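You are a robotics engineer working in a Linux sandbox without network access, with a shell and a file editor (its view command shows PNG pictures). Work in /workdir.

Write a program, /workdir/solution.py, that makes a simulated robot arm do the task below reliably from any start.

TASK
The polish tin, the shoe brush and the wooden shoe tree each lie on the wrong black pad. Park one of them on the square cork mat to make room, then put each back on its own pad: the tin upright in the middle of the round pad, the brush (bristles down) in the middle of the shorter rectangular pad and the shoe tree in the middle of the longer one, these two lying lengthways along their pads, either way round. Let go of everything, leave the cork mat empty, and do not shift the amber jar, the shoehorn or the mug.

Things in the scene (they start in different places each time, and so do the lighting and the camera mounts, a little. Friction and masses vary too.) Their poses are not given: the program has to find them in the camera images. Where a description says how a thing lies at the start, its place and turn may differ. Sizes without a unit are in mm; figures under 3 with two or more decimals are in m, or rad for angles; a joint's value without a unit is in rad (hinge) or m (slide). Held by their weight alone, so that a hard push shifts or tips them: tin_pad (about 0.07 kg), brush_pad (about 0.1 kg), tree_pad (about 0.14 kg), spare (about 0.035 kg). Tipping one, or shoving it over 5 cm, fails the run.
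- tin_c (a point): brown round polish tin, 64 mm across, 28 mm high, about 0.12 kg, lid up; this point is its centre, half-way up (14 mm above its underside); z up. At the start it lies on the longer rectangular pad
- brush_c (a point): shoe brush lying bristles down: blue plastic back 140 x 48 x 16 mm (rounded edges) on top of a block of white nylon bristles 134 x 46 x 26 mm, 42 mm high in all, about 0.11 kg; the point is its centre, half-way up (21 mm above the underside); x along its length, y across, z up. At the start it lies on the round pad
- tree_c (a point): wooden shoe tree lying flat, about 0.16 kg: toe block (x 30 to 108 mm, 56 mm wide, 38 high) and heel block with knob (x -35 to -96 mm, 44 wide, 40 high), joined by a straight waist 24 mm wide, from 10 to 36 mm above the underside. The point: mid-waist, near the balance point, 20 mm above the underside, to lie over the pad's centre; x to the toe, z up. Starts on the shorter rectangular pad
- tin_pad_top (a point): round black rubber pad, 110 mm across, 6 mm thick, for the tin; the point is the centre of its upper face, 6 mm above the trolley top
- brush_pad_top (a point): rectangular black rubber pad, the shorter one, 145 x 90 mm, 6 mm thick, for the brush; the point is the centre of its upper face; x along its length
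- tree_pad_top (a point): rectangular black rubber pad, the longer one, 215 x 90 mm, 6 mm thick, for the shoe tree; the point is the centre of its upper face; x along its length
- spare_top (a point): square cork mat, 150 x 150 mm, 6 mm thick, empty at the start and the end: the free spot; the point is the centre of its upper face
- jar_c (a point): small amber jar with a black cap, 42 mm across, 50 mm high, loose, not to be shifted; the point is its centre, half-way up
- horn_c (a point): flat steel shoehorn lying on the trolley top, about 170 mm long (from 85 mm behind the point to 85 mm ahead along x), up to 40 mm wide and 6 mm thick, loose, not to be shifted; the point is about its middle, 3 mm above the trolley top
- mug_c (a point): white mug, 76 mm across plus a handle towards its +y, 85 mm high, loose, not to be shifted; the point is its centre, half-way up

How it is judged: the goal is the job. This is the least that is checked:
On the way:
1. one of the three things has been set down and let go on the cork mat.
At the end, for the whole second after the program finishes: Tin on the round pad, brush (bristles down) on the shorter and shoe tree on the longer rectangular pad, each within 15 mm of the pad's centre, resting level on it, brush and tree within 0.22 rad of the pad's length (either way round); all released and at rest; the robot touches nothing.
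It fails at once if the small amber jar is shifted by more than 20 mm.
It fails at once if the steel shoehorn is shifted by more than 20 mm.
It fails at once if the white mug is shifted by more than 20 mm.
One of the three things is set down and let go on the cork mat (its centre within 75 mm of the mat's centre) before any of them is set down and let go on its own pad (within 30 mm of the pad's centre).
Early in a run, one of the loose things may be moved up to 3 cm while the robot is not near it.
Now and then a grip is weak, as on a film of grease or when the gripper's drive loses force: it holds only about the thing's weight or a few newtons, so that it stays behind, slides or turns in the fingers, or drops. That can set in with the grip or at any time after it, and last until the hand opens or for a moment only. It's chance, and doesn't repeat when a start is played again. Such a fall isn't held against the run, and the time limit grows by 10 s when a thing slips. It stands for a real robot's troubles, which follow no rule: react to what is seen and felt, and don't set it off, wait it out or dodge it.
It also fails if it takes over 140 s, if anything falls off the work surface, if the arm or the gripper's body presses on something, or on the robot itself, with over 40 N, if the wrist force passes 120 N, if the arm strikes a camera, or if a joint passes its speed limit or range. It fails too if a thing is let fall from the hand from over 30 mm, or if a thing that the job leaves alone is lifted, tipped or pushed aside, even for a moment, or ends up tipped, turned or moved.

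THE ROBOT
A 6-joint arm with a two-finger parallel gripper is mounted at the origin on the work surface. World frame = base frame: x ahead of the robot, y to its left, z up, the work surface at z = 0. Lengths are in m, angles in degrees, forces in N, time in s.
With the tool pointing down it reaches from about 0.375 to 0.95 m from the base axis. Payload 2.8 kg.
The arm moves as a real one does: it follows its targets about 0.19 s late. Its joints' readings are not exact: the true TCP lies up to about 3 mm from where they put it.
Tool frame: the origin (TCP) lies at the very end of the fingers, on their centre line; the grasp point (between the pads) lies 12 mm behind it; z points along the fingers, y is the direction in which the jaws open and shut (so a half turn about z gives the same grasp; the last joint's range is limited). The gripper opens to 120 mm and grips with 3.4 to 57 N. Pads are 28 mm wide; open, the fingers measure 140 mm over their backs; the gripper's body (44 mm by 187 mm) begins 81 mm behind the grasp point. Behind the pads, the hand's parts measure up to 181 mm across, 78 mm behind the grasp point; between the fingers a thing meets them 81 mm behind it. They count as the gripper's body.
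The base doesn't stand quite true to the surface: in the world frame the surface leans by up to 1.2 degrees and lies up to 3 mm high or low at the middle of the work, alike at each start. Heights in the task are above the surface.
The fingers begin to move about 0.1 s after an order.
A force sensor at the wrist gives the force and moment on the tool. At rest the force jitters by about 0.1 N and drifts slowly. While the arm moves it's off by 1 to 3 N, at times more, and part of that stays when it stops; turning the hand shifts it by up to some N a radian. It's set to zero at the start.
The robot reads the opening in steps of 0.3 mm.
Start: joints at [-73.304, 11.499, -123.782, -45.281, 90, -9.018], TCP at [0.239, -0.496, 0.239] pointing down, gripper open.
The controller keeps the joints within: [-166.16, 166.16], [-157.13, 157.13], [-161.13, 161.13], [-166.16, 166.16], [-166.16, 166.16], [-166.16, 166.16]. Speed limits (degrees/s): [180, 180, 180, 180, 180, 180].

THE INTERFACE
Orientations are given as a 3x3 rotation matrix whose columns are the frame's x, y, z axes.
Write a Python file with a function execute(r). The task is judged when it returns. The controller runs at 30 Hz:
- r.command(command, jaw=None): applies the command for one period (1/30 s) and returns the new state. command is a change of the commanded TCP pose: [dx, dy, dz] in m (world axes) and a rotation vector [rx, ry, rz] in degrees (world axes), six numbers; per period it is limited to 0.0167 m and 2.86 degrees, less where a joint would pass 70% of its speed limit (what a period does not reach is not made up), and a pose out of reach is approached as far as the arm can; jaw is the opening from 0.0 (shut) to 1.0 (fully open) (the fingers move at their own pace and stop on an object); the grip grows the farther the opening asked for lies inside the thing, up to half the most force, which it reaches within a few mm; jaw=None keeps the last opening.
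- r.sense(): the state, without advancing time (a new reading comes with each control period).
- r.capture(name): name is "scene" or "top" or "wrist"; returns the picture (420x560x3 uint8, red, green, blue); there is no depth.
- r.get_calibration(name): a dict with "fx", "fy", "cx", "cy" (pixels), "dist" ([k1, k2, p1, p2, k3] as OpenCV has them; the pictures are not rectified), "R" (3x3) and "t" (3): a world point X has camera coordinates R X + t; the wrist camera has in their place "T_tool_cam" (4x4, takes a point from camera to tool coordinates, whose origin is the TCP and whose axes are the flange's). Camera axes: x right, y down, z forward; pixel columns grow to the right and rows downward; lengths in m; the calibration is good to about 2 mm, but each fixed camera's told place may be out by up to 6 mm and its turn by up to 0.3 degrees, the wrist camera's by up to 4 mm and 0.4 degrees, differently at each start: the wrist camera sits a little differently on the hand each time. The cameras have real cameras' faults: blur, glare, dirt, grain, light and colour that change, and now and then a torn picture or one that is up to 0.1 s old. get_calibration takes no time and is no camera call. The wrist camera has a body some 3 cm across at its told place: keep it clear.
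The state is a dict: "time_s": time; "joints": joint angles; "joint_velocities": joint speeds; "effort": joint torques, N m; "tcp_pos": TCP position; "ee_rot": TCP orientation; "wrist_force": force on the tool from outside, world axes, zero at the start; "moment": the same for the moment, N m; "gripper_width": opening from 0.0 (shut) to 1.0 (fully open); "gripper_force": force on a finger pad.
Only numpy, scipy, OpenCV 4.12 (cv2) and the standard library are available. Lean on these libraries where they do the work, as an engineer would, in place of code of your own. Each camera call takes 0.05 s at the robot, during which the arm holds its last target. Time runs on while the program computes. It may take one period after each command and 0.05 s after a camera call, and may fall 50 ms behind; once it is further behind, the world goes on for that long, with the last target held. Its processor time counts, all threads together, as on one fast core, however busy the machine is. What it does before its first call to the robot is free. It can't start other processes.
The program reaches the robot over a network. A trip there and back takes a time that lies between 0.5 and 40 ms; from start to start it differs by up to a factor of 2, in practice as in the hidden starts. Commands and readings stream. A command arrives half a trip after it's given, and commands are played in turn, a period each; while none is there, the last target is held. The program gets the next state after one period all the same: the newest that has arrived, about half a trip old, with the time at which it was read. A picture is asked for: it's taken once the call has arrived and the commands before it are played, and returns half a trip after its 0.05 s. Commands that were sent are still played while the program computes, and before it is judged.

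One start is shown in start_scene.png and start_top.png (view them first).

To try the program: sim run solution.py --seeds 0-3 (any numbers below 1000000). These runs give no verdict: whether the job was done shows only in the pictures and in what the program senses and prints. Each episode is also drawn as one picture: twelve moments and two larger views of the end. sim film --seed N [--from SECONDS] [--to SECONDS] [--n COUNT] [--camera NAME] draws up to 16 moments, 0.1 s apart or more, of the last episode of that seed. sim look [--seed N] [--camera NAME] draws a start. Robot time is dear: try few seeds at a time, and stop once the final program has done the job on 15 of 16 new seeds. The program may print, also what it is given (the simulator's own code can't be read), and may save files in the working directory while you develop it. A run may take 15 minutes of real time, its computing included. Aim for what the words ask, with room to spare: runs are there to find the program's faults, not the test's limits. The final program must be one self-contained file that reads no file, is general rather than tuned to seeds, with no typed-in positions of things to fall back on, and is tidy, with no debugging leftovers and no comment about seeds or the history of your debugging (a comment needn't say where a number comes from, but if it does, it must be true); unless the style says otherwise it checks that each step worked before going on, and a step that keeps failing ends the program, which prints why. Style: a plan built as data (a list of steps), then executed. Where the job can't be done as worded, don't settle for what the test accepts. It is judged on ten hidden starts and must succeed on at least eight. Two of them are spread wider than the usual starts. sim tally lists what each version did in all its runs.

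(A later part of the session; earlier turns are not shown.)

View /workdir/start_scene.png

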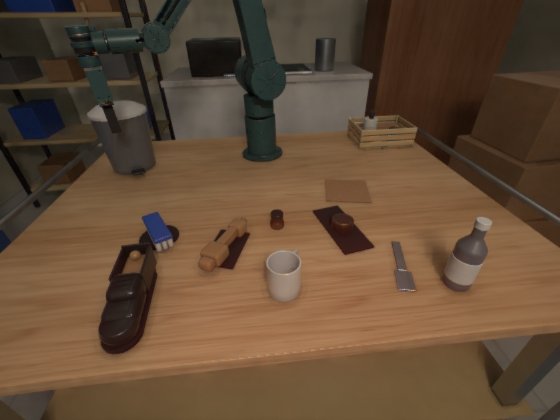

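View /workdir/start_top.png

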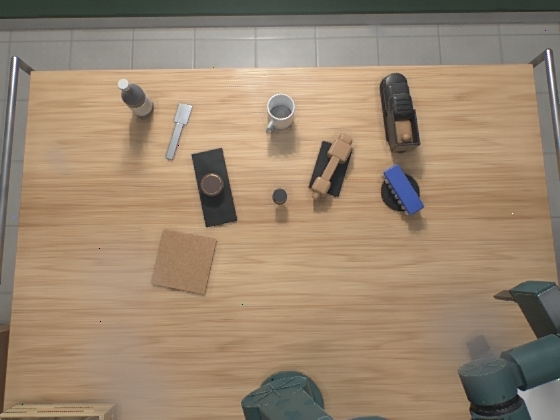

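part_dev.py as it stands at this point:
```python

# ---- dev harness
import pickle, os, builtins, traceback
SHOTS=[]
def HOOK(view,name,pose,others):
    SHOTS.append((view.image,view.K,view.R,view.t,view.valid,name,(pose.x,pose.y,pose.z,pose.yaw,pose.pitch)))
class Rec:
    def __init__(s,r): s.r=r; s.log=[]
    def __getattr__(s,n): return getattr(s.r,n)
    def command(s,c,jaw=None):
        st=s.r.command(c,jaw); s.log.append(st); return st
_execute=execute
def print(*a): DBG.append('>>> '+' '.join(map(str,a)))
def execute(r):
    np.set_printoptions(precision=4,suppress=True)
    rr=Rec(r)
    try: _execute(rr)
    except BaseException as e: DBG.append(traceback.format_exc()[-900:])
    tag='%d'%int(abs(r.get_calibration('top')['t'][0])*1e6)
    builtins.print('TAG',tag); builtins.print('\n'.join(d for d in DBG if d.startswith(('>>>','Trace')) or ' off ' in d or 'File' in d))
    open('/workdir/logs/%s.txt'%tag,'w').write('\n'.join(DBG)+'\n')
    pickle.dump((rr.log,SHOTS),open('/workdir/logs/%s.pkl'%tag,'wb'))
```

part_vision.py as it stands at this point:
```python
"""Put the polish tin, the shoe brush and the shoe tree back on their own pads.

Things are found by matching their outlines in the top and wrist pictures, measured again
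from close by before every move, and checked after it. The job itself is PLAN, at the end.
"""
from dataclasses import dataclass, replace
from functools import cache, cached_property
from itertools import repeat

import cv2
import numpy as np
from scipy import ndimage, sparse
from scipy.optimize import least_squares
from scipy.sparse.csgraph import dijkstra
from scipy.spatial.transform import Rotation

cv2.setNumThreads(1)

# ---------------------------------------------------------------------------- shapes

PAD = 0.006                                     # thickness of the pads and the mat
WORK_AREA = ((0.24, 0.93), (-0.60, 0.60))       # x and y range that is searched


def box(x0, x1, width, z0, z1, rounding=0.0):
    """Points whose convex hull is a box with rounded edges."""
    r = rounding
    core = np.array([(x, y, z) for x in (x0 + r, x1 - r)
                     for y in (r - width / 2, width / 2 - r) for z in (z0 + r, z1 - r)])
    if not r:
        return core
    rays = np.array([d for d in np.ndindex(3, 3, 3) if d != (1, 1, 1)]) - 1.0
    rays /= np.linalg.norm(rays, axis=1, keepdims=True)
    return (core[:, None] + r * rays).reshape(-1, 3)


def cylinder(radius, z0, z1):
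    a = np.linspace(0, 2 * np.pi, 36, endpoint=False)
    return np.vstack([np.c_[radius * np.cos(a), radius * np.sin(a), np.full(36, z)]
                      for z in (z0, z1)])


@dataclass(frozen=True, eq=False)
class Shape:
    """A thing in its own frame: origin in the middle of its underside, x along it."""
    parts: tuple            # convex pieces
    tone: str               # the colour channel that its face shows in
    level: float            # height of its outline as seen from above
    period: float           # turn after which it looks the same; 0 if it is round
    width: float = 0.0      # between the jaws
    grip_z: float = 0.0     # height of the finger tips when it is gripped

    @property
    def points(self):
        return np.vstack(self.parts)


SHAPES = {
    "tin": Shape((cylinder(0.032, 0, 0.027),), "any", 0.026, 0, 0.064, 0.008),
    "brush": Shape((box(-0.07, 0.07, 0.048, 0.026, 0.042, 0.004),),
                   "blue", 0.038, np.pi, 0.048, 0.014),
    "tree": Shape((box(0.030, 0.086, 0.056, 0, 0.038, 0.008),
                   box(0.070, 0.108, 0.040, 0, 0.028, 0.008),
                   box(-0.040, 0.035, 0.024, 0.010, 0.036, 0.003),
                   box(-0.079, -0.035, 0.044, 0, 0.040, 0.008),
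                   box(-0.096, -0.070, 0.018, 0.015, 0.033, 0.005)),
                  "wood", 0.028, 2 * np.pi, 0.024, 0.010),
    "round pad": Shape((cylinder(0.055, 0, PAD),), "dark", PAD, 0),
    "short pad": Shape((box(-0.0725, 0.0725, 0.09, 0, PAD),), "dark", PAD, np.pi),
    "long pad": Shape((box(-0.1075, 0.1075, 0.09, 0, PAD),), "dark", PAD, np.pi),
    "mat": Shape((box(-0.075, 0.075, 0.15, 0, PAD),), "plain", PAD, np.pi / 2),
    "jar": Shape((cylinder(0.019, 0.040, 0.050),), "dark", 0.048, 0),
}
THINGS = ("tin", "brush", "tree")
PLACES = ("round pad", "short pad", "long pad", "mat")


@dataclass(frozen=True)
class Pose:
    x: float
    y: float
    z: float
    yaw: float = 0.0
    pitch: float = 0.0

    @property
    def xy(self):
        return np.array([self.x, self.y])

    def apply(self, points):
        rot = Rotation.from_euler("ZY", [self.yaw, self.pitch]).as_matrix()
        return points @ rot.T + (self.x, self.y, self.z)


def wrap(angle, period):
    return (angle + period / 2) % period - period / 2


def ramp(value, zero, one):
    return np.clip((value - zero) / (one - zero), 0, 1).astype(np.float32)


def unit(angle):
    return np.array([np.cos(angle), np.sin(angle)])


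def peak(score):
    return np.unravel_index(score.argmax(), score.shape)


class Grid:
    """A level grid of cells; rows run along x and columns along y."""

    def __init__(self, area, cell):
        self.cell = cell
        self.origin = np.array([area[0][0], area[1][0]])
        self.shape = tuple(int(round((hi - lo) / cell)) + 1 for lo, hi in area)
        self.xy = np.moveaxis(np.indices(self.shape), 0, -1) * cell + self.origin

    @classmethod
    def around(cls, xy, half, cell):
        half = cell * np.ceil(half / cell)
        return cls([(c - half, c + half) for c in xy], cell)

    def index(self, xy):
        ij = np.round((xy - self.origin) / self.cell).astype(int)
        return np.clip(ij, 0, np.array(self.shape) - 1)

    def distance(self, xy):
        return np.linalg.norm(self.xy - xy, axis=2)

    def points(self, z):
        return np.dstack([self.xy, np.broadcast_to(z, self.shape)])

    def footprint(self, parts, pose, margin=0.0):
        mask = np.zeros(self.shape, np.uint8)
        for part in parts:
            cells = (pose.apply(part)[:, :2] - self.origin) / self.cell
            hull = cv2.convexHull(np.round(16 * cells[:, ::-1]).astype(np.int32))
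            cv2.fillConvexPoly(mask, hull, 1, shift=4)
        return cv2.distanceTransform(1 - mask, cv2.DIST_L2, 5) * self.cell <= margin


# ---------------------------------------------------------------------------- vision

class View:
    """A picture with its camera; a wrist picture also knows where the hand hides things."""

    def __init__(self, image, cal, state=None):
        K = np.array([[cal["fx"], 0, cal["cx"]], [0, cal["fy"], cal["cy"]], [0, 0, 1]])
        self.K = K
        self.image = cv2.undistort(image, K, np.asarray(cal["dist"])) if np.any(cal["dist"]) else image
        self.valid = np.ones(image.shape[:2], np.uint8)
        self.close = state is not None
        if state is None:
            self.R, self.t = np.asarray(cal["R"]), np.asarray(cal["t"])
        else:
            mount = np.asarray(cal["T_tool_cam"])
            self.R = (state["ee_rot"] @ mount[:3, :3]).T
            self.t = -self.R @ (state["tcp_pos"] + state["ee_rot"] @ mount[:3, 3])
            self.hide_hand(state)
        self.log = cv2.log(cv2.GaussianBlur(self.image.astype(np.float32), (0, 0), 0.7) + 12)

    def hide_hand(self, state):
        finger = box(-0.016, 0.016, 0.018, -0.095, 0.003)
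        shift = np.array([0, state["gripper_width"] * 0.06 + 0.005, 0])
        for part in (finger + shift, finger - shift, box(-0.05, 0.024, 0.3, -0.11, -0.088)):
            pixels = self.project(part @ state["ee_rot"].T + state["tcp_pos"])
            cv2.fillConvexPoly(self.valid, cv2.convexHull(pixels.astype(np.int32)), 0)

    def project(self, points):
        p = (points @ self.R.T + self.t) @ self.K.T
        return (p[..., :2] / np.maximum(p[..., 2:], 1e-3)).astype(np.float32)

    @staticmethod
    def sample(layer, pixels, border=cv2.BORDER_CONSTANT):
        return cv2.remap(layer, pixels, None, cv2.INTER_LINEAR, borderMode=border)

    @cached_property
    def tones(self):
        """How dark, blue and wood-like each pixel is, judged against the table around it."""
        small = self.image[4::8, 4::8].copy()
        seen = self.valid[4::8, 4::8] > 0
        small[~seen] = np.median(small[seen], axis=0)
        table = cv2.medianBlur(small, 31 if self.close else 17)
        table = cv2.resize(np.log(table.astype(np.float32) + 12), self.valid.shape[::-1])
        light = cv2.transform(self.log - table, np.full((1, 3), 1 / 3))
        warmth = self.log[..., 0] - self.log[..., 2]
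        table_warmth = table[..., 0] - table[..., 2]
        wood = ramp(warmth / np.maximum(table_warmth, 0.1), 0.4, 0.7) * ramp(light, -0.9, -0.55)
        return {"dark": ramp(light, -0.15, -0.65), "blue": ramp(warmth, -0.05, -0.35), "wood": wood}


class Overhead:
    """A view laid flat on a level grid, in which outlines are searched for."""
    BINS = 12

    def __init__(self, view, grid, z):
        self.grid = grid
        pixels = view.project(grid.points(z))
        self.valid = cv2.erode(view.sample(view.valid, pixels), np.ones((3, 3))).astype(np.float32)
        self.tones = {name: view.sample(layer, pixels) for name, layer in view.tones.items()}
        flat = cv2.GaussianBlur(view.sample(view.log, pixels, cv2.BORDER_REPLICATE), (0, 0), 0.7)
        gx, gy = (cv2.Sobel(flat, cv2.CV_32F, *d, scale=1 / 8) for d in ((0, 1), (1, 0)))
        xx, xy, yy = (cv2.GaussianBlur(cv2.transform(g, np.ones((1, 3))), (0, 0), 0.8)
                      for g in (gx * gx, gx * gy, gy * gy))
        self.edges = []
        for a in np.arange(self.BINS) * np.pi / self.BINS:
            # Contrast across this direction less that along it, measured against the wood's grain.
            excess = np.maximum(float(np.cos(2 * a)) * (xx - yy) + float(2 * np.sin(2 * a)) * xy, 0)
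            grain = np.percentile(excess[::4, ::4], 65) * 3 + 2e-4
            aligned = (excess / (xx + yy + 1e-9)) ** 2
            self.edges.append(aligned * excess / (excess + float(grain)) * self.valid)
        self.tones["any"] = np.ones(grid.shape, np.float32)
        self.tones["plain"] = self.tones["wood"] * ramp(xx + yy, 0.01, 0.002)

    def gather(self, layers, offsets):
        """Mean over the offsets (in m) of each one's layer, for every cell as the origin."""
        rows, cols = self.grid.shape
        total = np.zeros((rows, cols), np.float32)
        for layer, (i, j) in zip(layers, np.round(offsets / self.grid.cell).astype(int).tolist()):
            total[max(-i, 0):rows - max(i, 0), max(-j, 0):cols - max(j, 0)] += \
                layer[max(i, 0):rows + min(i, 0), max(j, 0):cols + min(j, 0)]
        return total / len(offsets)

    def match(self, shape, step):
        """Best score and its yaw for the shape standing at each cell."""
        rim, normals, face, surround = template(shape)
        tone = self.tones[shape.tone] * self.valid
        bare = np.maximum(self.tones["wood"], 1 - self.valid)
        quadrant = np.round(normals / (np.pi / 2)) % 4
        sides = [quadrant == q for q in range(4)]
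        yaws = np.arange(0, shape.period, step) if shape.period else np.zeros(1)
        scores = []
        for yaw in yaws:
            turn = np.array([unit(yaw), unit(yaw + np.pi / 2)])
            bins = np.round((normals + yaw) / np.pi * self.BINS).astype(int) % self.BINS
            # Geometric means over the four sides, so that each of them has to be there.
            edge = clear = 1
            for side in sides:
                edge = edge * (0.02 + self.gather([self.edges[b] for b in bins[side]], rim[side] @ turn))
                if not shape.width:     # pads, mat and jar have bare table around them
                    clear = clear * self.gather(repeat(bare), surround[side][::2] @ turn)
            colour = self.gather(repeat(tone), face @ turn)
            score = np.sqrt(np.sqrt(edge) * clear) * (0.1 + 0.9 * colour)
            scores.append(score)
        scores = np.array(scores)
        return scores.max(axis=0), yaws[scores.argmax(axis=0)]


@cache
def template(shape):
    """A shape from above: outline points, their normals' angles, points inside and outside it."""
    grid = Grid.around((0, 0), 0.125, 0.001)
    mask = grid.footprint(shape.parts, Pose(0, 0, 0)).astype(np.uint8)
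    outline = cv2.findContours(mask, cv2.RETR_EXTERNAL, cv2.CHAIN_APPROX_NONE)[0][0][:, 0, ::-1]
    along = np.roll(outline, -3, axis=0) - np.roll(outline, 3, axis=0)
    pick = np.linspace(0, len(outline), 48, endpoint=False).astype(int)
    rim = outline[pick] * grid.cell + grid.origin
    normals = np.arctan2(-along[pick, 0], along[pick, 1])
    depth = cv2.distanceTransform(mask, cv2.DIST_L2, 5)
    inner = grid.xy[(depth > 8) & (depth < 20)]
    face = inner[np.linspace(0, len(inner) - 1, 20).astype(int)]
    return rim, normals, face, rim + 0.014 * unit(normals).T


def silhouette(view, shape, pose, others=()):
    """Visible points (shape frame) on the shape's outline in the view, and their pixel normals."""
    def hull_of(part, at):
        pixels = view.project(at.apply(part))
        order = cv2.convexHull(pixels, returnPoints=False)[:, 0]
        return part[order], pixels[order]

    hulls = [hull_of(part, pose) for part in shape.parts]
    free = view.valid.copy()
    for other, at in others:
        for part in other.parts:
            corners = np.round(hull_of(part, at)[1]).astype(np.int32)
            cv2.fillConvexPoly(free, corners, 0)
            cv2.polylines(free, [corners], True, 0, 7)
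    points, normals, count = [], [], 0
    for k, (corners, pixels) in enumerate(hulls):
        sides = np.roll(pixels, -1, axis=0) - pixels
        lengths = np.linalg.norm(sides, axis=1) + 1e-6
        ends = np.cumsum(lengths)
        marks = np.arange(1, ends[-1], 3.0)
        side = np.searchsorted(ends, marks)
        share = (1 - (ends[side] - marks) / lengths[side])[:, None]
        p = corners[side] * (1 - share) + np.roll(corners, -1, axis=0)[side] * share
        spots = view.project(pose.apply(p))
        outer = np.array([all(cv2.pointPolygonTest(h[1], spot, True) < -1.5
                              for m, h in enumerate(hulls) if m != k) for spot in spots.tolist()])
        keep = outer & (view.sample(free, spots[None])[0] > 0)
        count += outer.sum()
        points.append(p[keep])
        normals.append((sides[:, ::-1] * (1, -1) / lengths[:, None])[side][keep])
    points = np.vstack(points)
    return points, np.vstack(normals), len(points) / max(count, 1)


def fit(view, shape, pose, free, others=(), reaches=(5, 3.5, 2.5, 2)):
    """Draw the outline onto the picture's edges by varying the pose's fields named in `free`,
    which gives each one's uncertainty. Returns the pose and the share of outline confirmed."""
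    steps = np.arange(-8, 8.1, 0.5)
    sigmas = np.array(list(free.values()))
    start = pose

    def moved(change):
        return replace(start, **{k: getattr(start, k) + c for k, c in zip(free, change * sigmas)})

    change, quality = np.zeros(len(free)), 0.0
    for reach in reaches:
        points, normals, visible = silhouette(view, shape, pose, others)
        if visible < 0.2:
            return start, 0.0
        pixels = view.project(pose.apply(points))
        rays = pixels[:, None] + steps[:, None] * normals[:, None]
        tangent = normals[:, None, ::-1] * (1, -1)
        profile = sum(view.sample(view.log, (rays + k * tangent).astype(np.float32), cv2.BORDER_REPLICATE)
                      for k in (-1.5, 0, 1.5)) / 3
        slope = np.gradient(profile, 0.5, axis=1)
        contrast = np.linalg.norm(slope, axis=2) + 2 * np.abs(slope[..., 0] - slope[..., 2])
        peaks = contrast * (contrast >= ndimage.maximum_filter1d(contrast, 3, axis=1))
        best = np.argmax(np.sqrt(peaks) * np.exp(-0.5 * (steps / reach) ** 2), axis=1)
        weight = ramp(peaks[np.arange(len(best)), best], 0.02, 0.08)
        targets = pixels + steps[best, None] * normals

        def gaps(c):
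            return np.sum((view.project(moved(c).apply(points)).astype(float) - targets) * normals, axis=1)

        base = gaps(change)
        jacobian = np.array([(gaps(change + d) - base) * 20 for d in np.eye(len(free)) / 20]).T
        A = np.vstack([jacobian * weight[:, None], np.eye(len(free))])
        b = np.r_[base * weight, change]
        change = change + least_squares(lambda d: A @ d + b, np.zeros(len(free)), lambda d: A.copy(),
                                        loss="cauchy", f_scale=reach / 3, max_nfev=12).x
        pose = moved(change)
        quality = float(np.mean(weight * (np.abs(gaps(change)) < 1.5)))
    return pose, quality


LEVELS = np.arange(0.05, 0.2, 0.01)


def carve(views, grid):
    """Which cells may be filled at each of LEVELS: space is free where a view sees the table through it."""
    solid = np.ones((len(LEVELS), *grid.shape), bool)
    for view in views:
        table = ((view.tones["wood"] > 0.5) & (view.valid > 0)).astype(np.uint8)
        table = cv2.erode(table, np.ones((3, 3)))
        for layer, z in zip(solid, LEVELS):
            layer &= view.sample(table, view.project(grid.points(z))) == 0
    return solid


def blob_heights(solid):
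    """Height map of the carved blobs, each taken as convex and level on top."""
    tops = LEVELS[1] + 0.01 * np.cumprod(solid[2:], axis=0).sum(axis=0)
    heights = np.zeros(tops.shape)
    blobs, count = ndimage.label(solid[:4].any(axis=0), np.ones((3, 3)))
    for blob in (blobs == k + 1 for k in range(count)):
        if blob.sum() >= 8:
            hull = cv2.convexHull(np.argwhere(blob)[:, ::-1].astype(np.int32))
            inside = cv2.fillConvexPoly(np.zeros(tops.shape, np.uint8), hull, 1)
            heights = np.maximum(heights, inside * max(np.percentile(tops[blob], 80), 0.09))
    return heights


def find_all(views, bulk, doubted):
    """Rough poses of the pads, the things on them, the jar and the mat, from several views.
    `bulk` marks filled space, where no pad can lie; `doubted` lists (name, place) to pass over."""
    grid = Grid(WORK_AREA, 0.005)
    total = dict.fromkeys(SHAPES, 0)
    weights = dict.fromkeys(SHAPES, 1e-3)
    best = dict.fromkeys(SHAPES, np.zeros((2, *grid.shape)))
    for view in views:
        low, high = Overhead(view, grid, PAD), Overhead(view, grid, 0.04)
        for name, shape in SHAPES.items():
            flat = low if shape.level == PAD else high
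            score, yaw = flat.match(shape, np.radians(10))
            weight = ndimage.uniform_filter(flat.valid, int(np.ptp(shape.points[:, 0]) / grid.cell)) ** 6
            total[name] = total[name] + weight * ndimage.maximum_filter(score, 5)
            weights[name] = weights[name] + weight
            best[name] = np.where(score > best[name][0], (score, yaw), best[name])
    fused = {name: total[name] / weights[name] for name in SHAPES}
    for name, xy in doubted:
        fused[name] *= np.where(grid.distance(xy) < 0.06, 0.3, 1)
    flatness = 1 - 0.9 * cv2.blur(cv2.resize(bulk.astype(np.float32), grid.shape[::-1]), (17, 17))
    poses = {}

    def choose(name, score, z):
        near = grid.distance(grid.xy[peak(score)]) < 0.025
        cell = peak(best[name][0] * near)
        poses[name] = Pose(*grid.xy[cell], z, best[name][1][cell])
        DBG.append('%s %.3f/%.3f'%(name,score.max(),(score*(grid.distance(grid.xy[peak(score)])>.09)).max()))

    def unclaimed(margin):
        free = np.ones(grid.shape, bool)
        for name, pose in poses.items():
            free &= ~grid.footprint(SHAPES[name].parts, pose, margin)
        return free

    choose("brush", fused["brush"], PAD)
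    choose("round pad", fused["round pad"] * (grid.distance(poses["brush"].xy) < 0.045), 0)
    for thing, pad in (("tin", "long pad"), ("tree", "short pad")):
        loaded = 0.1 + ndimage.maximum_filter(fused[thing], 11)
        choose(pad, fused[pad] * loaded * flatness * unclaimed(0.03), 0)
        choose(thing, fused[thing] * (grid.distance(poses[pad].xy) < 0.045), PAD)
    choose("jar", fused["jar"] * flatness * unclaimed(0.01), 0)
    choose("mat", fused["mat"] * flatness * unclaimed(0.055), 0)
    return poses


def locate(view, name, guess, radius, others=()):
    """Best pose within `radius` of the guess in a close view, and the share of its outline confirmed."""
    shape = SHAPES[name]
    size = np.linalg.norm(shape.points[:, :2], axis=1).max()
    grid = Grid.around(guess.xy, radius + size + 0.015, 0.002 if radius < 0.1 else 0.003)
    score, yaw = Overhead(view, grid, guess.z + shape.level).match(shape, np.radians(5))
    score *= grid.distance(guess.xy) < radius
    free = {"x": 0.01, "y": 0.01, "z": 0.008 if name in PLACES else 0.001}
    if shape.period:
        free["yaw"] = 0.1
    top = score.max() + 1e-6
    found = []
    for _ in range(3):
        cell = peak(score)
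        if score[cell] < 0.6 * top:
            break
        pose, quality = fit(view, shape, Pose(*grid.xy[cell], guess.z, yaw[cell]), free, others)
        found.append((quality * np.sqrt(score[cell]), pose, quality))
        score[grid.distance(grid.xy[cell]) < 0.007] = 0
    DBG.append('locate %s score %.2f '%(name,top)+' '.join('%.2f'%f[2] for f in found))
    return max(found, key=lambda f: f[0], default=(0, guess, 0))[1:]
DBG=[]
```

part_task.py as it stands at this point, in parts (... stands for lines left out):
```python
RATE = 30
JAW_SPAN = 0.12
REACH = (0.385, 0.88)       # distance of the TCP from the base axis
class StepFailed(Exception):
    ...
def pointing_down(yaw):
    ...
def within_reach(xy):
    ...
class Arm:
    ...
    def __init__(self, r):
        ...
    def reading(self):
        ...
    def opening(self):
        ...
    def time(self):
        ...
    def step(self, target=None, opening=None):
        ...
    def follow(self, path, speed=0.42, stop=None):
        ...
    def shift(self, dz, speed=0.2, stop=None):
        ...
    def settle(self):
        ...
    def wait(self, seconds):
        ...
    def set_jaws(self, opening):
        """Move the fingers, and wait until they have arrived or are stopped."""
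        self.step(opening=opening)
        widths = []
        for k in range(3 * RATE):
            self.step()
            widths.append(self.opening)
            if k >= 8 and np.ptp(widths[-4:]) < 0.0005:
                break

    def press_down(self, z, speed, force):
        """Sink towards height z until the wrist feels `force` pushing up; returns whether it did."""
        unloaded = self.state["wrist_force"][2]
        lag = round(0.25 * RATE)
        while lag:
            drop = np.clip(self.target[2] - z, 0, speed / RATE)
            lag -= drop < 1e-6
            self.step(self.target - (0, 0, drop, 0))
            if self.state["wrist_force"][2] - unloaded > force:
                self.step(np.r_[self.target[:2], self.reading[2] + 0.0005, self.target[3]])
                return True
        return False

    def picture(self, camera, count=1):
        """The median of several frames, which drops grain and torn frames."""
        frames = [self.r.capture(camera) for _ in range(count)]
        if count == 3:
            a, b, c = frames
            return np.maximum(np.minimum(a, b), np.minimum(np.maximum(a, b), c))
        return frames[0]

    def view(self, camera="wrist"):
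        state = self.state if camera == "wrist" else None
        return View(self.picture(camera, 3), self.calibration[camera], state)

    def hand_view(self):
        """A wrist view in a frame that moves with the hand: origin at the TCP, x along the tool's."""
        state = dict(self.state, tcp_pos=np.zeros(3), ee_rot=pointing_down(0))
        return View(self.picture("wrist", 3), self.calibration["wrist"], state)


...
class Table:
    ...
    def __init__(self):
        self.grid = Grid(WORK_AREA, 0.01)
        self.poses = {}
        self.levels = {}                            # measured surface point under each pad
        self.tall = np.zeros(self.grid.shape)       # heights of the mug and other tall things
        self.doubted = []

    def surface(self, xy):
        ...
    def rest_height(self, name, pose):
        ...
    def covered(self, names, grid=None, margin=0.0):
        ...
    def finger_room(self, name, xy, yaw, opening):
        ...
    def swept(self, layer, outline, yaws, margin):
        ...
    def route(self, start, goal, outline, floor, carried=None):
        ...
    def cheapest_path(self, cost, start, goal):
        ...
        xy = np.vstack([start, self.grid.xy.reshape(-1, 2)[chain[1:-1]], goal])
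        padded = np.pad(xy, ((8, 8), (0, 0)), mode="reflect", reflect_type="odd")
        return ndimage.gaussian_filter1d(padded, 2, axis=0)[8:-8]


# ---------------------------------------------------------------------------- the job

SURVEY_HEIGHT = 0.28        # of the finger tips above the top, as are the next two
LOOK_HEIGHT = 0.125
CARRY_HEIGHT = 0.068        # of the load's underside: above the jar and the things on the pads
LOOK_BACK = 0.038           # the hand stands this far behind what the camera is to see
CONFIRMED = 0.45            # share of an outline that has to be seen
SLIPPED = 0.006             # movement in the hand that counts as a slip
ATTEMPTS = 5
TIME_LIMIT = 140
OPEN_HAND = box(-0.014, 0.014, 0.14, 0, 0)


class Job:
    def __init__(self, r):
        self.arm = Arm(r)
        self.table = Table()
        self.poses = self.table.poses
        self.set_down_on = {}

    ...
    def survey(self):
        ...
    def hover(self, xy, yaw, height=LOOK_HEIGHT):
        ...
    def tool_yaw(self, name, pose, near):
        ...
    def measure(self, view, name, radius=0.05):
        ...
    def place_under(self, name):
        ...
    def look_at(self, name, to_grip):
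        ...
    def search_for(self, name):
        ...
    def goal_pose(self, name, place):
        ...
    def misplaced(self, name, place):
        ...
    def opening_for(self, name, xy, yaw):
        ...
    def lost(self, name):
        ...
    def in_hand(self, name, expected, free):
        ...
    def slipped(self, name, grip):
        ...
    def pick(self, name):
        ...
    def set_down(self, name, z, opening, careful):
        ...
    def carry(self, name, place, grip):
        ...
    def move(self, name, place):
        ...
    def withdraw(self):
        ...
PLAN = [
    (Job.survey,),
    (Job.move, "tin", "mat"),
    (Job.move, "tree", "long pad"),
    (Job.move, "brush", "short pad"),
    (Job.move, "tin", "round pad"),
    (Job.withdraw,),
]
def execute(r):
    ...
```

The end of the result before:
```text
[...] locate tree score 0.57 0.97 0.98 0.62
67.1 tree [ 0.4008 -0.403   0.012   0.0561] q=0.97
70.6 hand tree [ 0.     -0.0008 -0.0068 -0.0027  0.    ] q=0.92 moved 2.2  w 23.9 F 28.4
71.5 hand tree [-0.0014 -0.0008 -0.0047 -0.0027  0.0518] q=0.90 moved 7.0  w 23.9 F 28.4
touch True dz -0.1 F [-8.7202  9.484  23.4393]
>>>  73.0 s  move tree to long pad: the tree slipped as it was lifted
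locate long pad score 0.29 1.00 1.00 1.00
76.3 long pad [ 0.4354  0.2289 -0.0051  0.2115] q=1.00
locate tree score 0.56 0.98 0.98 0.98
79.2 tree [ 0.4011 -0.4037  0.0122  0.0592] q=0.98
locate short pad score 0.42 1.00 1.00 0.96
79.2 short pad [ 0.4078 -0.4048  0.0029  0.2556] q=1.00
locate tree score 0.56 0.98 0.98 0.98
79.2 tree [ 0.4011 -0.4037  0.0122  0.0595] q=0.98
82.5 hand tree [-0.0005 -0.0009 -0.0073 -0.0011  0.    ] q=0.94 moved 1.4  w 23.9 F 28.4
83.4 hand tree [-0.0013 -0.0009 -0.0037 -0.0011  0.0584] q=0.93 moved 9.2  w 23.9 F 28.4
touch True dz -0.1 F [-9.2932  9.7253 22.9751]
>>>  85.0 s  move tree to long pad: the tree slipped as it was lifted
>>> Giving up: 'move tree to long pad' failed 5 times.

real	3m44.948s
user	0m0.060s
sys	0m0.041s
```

```bash
cd /workdir; cat > show.py <<'E'
import sys,pickle
from part_vision import *
log,S=pickle.load(open('logs/%s.pkl'%sys.argv[1],'rb'))
idx=eval(sys.argv[2]) if len(sys.argv)>2 else range(len(S))
ims=[]
for k in idx:
    if k>=len(S): break
    im,K,R,t,valid,name,p=S[k]; v=View.__new__(View); v.K,v.R,v.t,v.valid=K,R,t,valid
    p=Pose(*p); o=cv2.resize(im,None,fx=2,fy=2,interpolation=cv2.INTER_CUBIC)
    pts=silhouette(v,SHAPES[name],p)[0]
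    if len(pts):
      for q in v.project(p.apply(pts)): cv2.circle(o,tuple(np.round(q*2+.5).astype(int).tolist()),1,(0,255,0),-1)
    o=o[0:680,280:840].copy(); cv2.putText(o,'%d %s'%(k,name),(5,25),0,0.8,(255,255,0),2); ims.append(cv2.resize(o[:,:,::-1],None,fx=.7,fy=.7,interpolation=cv2.INTER_AREA))
while len(ims)%5: ims.append(ims[0]*0)
cv2.imwrite('m0.png',np.vstack([np.hstack(ims[i:i+5]) for i in range(0,len(ims),5)]))
E
python3 show.py 7902 "[0,1,2,4,7,8,9,10,12,13,15,16,17,22,23]"
```

View /workdir/m0.png

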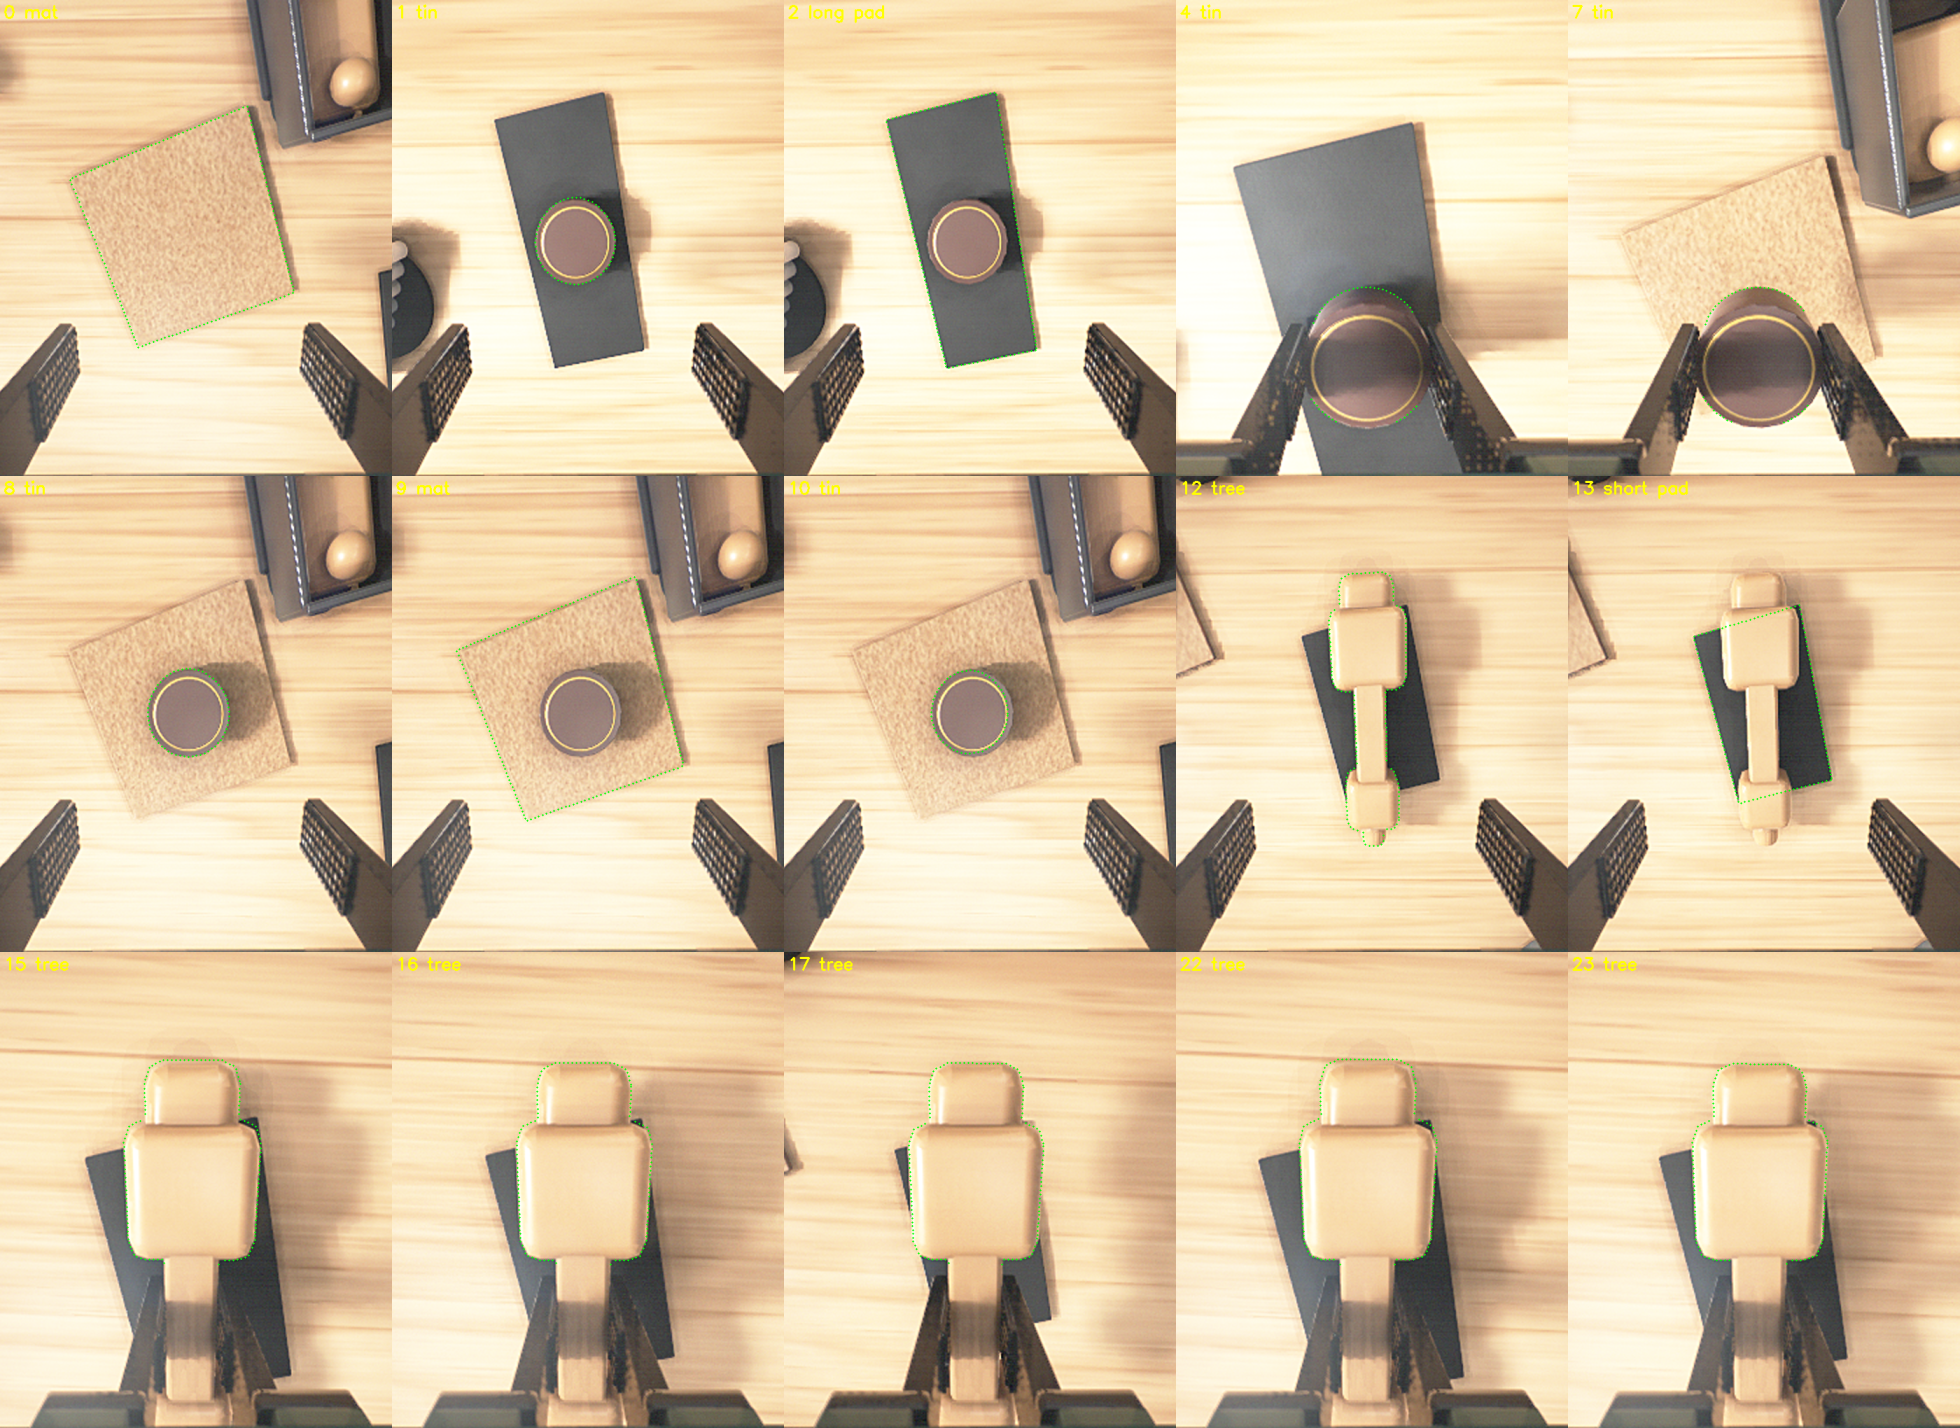

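```bash
cd /workdir; python3 - <<'E'
s=open('part_vision.py').read()
a=s.index("        A = np.vstack([jacobian");b=s.index("        pose = moved(change)")
s=s[:a]+'''        before = change
        for _ in range(5):      # least squares, reweighted against stray edges
            errors = base + jacobian @ (change - before)
            w = weight / (1 + (3 * errors / reach) ** 2)
            change = np.linalg.solve(jacobian.T @ (w[:, None] * jacobian) + np.eye(len(free)),
                                     jacobian.T @ (w * (jacobian @ before - base)))
'''+s[b:]
s=s.replace("from scipy.optimize import least_squares\n","")
s=s.replace("0.108, 0.040, 0, 0.028","0.108, 0.038, 0, 0.027")
s=s.replace('''    free = {"x": 0.01, "y": 0.01, "z": 0.008 if name in PLACES else 0.001}
''','''    free = {"x": 0.01, "y": 0.01}
    if name in PLACES:
        free["z"] = 0.008
''')
open('part_vision.py','w').write(s)

s=open('part_task.py').read()
a=s.index("    def press_down");b=s.index("    def picture")
s=s[:a]+'''    def press_down(self, stages):
        """Sink through the (height, speed, force) stages until the wrist feels that force pushing up.
        Returns whether it did."""
        unloaded = self.state["wrist_force"][2]
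        steps = []
        z = self.target[2]
        for height, speed, force in stages:
            steps += [(h, force) for h in np.linspace(z, height, int(abs(z - height) / speed * RATE) + 2)[1:]]
            z = height
        for z, force in steps + steps[-1:] * 7:
            self.step(np.r_[self.target[:2], z, self.target[3]])
            if self.state["wrist_force"][2] - unloaded > force:
                self.step(np.r_[self.target[:2], self.reading[2] + 0.0005, self.target[3]])
                return True
        return False

'''+s[b:]
a=s.index("    def picture");b=s.index("    def view(")
s=s[:a]+'''    def picture(self, camera):
        """The median of three frames, which lessens grain and drops a torn or stale frame."""
        a, b, c = (self.r.capture(camera) for _ in range(3))
        return np.maximum(np.minimum(a, b), np.minimum(np.maximum(a, b), c))

'''+s[b:]
s=s.replace("picture(camera, 3)","picture(camera)").replace('picture("wrist", 3)','picture("wrist")')
s=s.replace("        self.doubted = []\n","")
a=s.index("SURVEY_HEIGHT =")
s=s[:a]+'''SURVEY_HEIGHT = 0.28        # of the finger tips above the trolley top
LOOK_HEIGHT = 0.125
LOOK_BACK = 0.038           # the hand stands this far behind what its camera is to see
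CARRY_HEIGHT = 0.068        # of the load's underside: above the jar and the things on the pads
CONFIRMED = 0.55            # share of an outline that has to be seen
SLIP_PIXELS = 3.0           # movement of the held thing's outline that counts as a slip
ATTEMPTS = 5
OPEN_HAND = box(-0.014, 0.014, 0.14, 0, 0)


class Job:
    def __init__(self, r):
        self.arm = Arm(r)
        self.table = Table()
        self.poses = self.table.poses
        self.survey_views, self.solid = [], None
        self.seen = set()           # confirmed from close by
        self.doubted = []           # (name, place) that a close look did not bear out
        self.place_yaw = {}         # the hand's yaw when it measured a place for a thing
        self.set_down_on = {}

    # -- looking

    def interpret_survey(self):
        """Take from the survey every pose that no close look has confirmed."""
        table = self.table
        found = find_all(self.survey_views, self.solid[1:3].any(axis=0), self.doubted)
        self.poses.update({name: pose for name, pose in found.items() if name not in self.seen})
        known = np.any([table.grid.footprint(SHAPES[n].parts, pose, 0.02) for n, pose in found.items()], axis=0)
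        table.tall = blob_heights(self.solid & ~known)

    def hover(self, xy, yaw, height=LOOK_HEIGHT):
        """Bring the open hand to where its camera sees the place xy."""
        arm = self.arm
        path = self.table.route(arm.target, np.r_[within_reach(xy - LOOK_BACK * unit(yaw)), 0, yaw], OPEN_HAND, height)
        rise = path[0, 2] - arm.target[2]
        if rise > 0.02:
            arm.shift(rise - 0.02, 0.3)
        path[:, 2] += np.linspace(max(-rise, 0), 0, len(path))
        arm.step(opening=JAW_SPAN)
        arm.follow(path[1:])
        arm.settle()
        arm.set_jaws(JAW_SPAN)

    def tool_yaw(self, name, pose, near):
        """Yaw to grip a thing with at this pose: across it, or for the round tin where there is room."""
        outward = np.arctan2(pose.y, pose.x)
        if SHAPES[name].period:
            options = outward + wrap(pose.yaw - outward, np.pi) + np.array([0, -np.pi, np.pi])
            return min(options, key=lambda yaw: abs(yaw - outward) + 0.2 * abs(yaw - near))
        options = outward + wrap(near - outward + np.radians(np.arange(0, 180, 15)), np.pi)
        return max(options, key=lambda yaw: min(self.table.finger_room(name, pose.xy, yaw, 0.09), 0.025)
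                   - 0.004 * abs(yaw - near) - 0.005 * max(abs(yaw - outward) - 0.7, 0))

    def measure(self, view, name, radius):
        """Update one pose from a close view; returns whether it was seen."""
        table, guess = self.table, self.poses[name]
        others = []
        if name in PLACES:
            others = [(SHAPES[n], self.poses[n]) for n in THINGS
                      if np.linalg.norm(self.poses[n].xy - guess.xy) < 0.2]
        z = table.rest_height(name, guess) if name in THINGS else table.surface(guess.xy)
        pose, quality = locate(view, name, replace(guess, z=z), radius, others)
        DBG.append('%.1f %s %s q=%.2f'%(self.arm.time,name,np.round([pose.x,pose.y,pose.z,pose.yaw],4),quality))
        HOOK(view,name,pose,others)
        if quality < CONFIRMED:
            return False
        self.poses[name] = pose
        self.seen.add(name)
        if name in PLACES:
            table.levels[name] = (pose.x, pose.y, pose.z)
        return True

    def gap(self, a, b):
        return np.linalg.norm(self.poses[a].xy - self.poses[b].xy)

    def look_at(self, name, to_grip):
        """Measure a thing or a place from close above, the hand turned as it will be for `to_grip`.
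        The camera's small mounting error then largely cancels between picking and placing."""
        for _ in range(3):
            aim = self.poses[name]
            yaw = self.tool_yaw(to_grip, aim, self.arm.target[3])
            self.hover(aim.xy, yaw)
            view = self.arm.view()
            if not (self.measure(view, name, 0.06) or self.measure(view, name, 0.13)):
                self.search_for(name)
                continue
            now = self.poses[name]
            if np.linalg.norm(now.xy - aim.xy) < 0.035 and abs(self.tool_yaw(to_grip, now, yaw) - yaw) < 0.4:
                break
        else:
            raise StepFailed(f"cannot get a good look at the {name}")
        place = min(PLACES, key=lambda p: self.gap(p, name))
        if name in THINGS and self.gap(place, name) < 0.08 and self.measure(view, place, 0.04):
            self.measure(view, name, 0.01)
        if self.gap("jar", name) < 0.17:
            self.measure(view, "jar", 0.045)

    def search_for(self, name):
        """Look more widely for something that is not where it was thought to be."""
        xy = self.poses[name].xy
        if name not in self.seen:
            self.doubted += [(n, xy) for n in SHAPES]
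            self.interpret_survey()
            return
        self.hover(xy, np.arctan2(xy[1], xy[0]), SURVEY_HEIGHT)
        if not self.measure(self.arm.view(), name, 0.25):
            raise StepFailed(f"cannot find the {name} lying the right way up")

    def misplaced(self, name, place):
        """What is wrong with how the thing lies on the place, or None."""
        off = self.gap(name, place)
        turn = abs(wrap(self.poses[name].yaw - self.poses[place].yaw, np.pi)) if SHAPES[name].period else 0
        DBG.append('%s on %s off %s turn %.3f'%(name,place,np.round(1e3*(self.poses[name].xy - self.poses[place].xy),1),turn))
        if off > (0.03 if place == "mat" else 0.009) or turn > 0.12:
            return f"the {name} lies {off * 1000:.0f} mm and {turn:.2f} rad off the {place}"
        return None

    # -- handling

    def opening_for(self, name, xy, yaw):
        """As wide an opening around the thing as its neighbours leave room for."""
        width = SHAPES[name].width
        room = self.table.finger_room(name, xy, yaw, width)
        return width + 2 * np.clip(room - 0.008, 0.007, 0.014)

    def lost(self, name):
        return self.arm.opening < SHAPES[name].width - 0.007

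    def slipped(self, name, grip):
        """Whether the held thing's outline has left the place where it was when gripped."""
        shape, view = SHAPES[name], self.arm.hand_view()
        pose, quality = fit(view, shape, grip.pose, {"x": 0.003, "z": 0.003, "pitch": 0.05})
        points, normals, _ = silhouette(view, shape, grip.pose)
        shift = np.sum((view.project(pose.apply(points)) - view.project(grip.pose.apply(points))) * normals, axis=1)
        HOOK(view,name,pose,())
        DBG.append('%.1f hand %s %s q=%.2f/%.2f px %.1f  w %.1f F %.1f'%(self.arm.time,name,np.round([pose.x,pose.y,pose.z,pose.yaw,pose.pitch],4),quality,grip.quality,np.sqrt(np.mean(shift ** 2)),self.arm.opening*1e3,self.arm.state['gripper_force']))
        return np.sqrt(np.mean(shift ** 2)) > SLIP_PIXELS or quality < 0.6 * grip.quality

    def pick(self, name):
        """Grip the thing and lift it, checking on the way that it comes along."""
        arm, shape, at = self.arm, SHAPES[name], self.poses[name]
        yaw = self.tool_yaw(name, at, arm.target[3])
        opening = self.opening_for(name, at.xy, yaw)
        base = self.table.rest_height(name, at)
        z = base + shape.grip_z
        arm.step(opening=opening)
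        arm.follow([*at.xy, max(arm.target[2] - 0.02, z + 0.08), yaw], 0.25)
        arm.set_jaws(opening)
        arm.follow([*at.xy, base + 0.055, yaw], 0.25)
        arm.settle()
        arm.follow([*at.xy, base + 0.052, yaw])
        if arm.press_down([(z + 0.005, 0.05, 6), (z, 0.025, 6)]):
            if arm.target[2] > z + 0.008:
                raise StepFailed(f"the fingers were stopped on the way down to the {name}")
            arm.shift(0.004)
        arm.set_jaws(shape.width - 0.016)
        width = arm.opening
        if abs(width - shape.width) > 0.0045:
            arm.set_jaws(max(opening, width + 0.012))
            raise StepFailed(f"the jaws closed to {width * 1000:.0f} mm on the {name}")
        z = arm.reading[2]
        expected = Pose(0, 0, base - z, round((at.yaw - yaw) / np.pi) * np.pi if shape.period else 0)
        view = arm.hand_view()
        grip = Grip(*fit(view, shape, expected, {"x": 0.004, "y": 0.004, "z": 0.002, "yaw": 0.01}), z - base)
        HOOK(view,name,grip.pose,())
        DBG.append('%.1f grip %s w %.1f'%(arm.time,grip,width*1e3))
        for rise in (0.018, CARRY_HEIGHT - PAD - 0.018):
            arm.shift(rise, 0.15, lambda: self.lost(name))
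            arm.wait(0.2)
            if self.lost(name) or self.slipped(name, grip):
                self.set_down(name, z, opening, slipped=True)
                raise StepFailed(f"the {name} slipped as it was lifted")
        return grip

    def set_down(self, name, z, opening, slipped):
        """Lower the load until it rests, near TCP height z, and let go. One that has slipped may
        touch early, and is pressed on until it lies flat. Returns whether it was held to the end."""
        arm = self.arm
        if not slipped:
            arm.shift(z + 0.03 - arm.target[2], 0.2, lambda: self.lost(name))
        if not self.lost(name):
            touched = arm.press_down([(z + 0.006, 0.025 if slipped else 0.045, 9), (z - 0.01, 0.011, 7 if slipped else 3.5)])
            DBG.append('touch %s dz %.1f F %s'%(touched,1e3*(arm.reading[2]-z),arm.state['wrist_force']))
        held = not self.lost(name)
        if held:
            arm.set_jaws(opening)
        return held

    def carry(self, name, place, grip):
        arm, shape, table, goal = self.arm, SHAPES[name], self.table, self.poses[place]
        base = table.surface(goal.xy) + PAD
        yaw = self.tool_yaw(name, goal, self.place_yaw[name, place])
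        load = np.vstack([Pose(0, 0, -grip.height, grip.pose.yaw).apply(shape.points),
                          box(-0.014, 0.014, shape.width + 0.02, 0, 0)])
        path = table.route(arm.target, np.r_[goal.xy, 0, yaw], load, CARRY_HEIGHT, name)
        if path[0, 2] > arm.target[2] + 0.008:
            arm.follow(path[0], 0.15)
        arm.follow(path[1:], 0.3, lambda: self.lost(name))
        self.poses[name] = Pose(*arm.reading[:2], base, arm.reading[3] + grip.pose.yaw)
        arm.settle()
        if self.lost(name):
            raise StepFailed(f"the {name} fell from the hand")
        self.poses[name] = Pose(*goal.xy, base, yaw + grip.pose.yaw)
        slipped = self.slipped(name, grip)
        arm.follow([*goal.xy, arm.target[2], yaw])
        if not self.set_down(name, base + grip.height, self.opening_for(name, goal.xy, yaw), slipped):
            raise StepFailed(f"the {name} fell from the hand as it was lowered")
        self.set_down_on[name] = place

    # -- the steps of the plan

    def survey(self):
        """Find everything, from the fixed cameras and from three wrist views across the work area."""
        arm = self.arm
        self.survey_views = [arm.view("top")]
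        side_view = arm.view("scene")
        arm.step(opening=0)
        for y in (-0.3, 0, 0.3):
            arm.follow([0.6, y, SURVEY_HEIGHT, 0])
            arm.settle()
            self.survey_views.append(arm.view())
        self.solid = carve([*self.survey_views, side_view], self.table.grid)
        self.interpret_survey()

    def put(self, name, place):
        """Set a thing down in the middle of a place, unless it has been and still lies there well."""
        if (name, place) not in self.place_yaw:
            self.look_at(place, name)
            self.place_yaw[name, place] = self.arm.target[3]
        self.look_at(name, name)
        if self.set_down_on.get(name) == place and not self.misplaced(name, place):
            return
        self.carry(name, place, self.pick(name))
        self.look_at(name, name)
        if fault := self.misplaced(name, place):
            raise StepFailed(fault)


PLAN = [
    ("survey the trolley", Job.survey, ()),
    ("park the tin on the mat", Job.put, ("tin", "mat")),
    ("put the shoe tree on the long pad", Job.put, ("tree", "long pad")),
    ("put the brush on the short pad", Job.put, ("brush", "short pad")),
    ("put the tin on the round pad", Job.put, ("tin", "round pad")),
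    ("see that the shoe tree is still in place", Job.put, ("tree", "long pad")),
    ("see that the brush is still in place", Job.put, ("brush", "short pad")),
]


def execute(r):
    job = Job(r)
    for label, action, arguments in PLAN:
        for _ in range(ATTEMPTS):
            try:
                action(job, *arguments)
                print(f"{job.arm.time:5.1f} s  {label}: done")
                break
            except StepFailed as failure:
                print(f"{job.arm.time:5.1f} s  {label}: {failure}")
        else:
            print(f"Giving up: could not {label} in {ATTEMPTS} attempts.")
            return
'''
s=s.replace('''class Job:''','''@dataclass(frozen=True)
class Grip:
    pose: Pose          # of the thing in the hand's frame, as the wrist camera sees it
    quality: float      # share of its outline that was confirmed
    height: float       # of the finger tips above its underside


class Job:''')
s=s.replace('''        self.step(opening=opening)
        widths = []
        for k in range(3 * RATE):
            self.step()
            widths.append(self.opening)
            if k >= 8 and np.ptp(widths[-4:]) < 0.0005:
                break''','''        widths = []
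        for k in range(3 * RATE):
            self.step(opening=opening)
            widths.append(self.opening)
            if abs(widths[-1] - opening) < 0.001 or k >= 9 and np.ptp(widths[-4:]) < 0.0005:
                break''')
open('part_task.py','w').write(s)
E
cat > t4.py <<'E'
import sys,pickle,glob
from part_vision import *
def mk(s):
    im,K,R,t,valid,name,p=s; v=View.__new__(View); v.K,v.R,v.t,v.valid,v.image,v.close=K,R,t,valid,im,True
    v.log=cv2.log(cv2.GaussianBlur(im.astype(np.float32), (0, 0), 0.7) + 12); return v,name,Pose(*p)
if __name__=='__main__':
  log,S=pickle.load(open('logs/7902.pkl','rb'))
  for k in (0,1,8,11,12):
    v,name,p=mk(S[k]); print(k,name)
    for n in SHAPES:
        q=locate(v,n,replace(p,z=.006*(n in THINGS)),0.13); print('   ',DBG[-1],'d=%.3f'%np.linalg.norm(q[0].xy-p.xy))
  for k,k2 in ((4,7),(15,17)):
    v,name,p=mk(S[k]);v2=mk(S[k2])[0];sh=SHAPES[name]
    p,q0=fit(v,sh,p,{"x": 0.004, "y": 0.004, "z": 0.002, "yaw": 0.01})
    for dz,dp in ((0,0),(.004,0),(.008,0),(.014,0),(.02,0),(0,.1),(0,.2),(0,-.2),(0,.4),(0,-.4)):
        g=replace(p,z=p.z+dz,pitch=dp);pose,q=fit(v2,sh,g,{"x": 0.003, "z": 0.003, "pitch": 0.05})
        pts,n,_=silhouette(v2,sh,g);print(name,dz,dp,'px %.1f q %.2f'%(np.sqrt(np.mean(np.sum((v2.project(pose.apply(pts))-v2.project(g.apply(pts)))*n,1)**2)),q/q0))
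E
python3 t4.py
```

```text
0 mat
    locate tin score 0.23 0.45 0.54 0.49 d=0.118
    locate brush score 0.04 0.71 0.51 0.62 d=0.047
    locate tree score 0.29 0.47 0.52 0.50 d=0.129
    locate round pad score 0.04 0.56 0.45 0.44 d=0.059
    locate short pad score 0.06 0.46 0.45 0.46 d=0.111
    locate long pad score 0.10 0.55 0.55 0.61 d=0.118
    locate mat score 0.38 0.88 0.69 0.88 d=0.002
    locate jar score 0.08 0.56 0.54 0.56 d=0.126
1 tin
    locate tin score 0.90 0.90 0.71 0.70 d=0.001
    locate brush score 0.05 0.43 0.49 0.65 d=0.094
    locate tree score 0.31 0.63 0.59 0.53 d=0.066
    locate round pad score 0.12 0.55 0.51 0.54 d=0.076
    locate short pad score 0.21 0.57 0.88 0.55 d=0.028
    locate long pad score 0.29 1.00 1.00 0.46 d=0.007
    locate mat score 0.12 0.36 0.47 0.47 d=0.126
    locate jar score 0.05 0.67 0.63 0.72 d=0.043
8 tin
    locate tin score 0.78 1.00 1.00 0.74 d=0.000
    locate brush score 0.05 0.73 0.73 0.78 d=0.049
    locate tree score 0.29 0.50 0.54 0.52 d=0.129
    locate round pad score 0.13 0.66 0.70 0.71 d=0.021
    locate short pad score 0.11 0.62 0.61 0.64 d=0.036
    locate long pad score 0.10 0.51 0.62 0.55 d=0.074
    locate mat score 0.29 0.71 0.58 0.88 d=0.003
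    locate jar score 0.33 0.42 d=0.007
11 long pad
    locate tin score 0.29 0.63 0.23 0.43 d=0.130
    locate brush score 0.06 0.42 0.60 0.50 d=0.105
    locate tree score 0.18 0.43 0.33 0.40 d=0.131
    locate round pad score 0.06 0.44 0.42 d=0.058
    locate short pad score 0.09 0.87 0.87 0.38 d=0.032
    locate long pad score 0.25 0.99 1.00 1.00 d=0.000
    locate mat score 0.09 0.52 0.47 0.34 d=0.129
    locate jar score 0.06 0.69 0.72 0.70 d=0.107
12 tree
    locate tin score 0.43 0.63 0.63 0.62 d=0.055
    locate brush score 0.07 0.51 0.53 0.42 d=0.028
    locate tree score 0.46 0.80 0.81 0.51 d=0.001
    locate round pad score 0.14 0.53 0.51 0.61 d=0.067
    locate short pad score 0.41 0.85 0.84 0.76 d=0.010
    locate long pad score 0.23 0.65 0.75 0.71 d=0.008
    locate mat score 0.22 0.51 0.50 0.45 d=0.114
    locate jar score 0.19 0.64 0.41 0.62 d=0.040
tin 0 0 px 0.3 q 1.00
tin 0.004 0 px 2.3 q 1.00
tin 0.008 0 px 4.0 q 1.00
tin 0.014 0 px 4.8 q 0.95
tin 0.02 0 px 2.4 q 1.00
tin 0 0.1 px 0.6 q 1.00
tin 0 0.2 px 1.2 q 1.00
tin 0 -0.2 px 2.1 q 1.00
tin 0 0.4 px 3.9 q 1.00
tin 0 -0.4 px 2.2 q 0.84
tree 0 0 px 1.4 q 0.98
tree 0.004 0 px 2.5 q 0.94
tree 0.008 0 px 3.8 q 0.98
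tree 0.014 0 px 5.0 q 0.66
tree 0.02 0 px 2.1 q 0.44
tree 0 0.1 px 2.6 q 0.96
tree 0 0.2 px 3.2 q 0.82
tree 0 -0.2 px 4.4 q 0.94
tree 0 0.4 px 0.9 q 0.76
tree 0 -0.4 px 1.8 q 0.47
```

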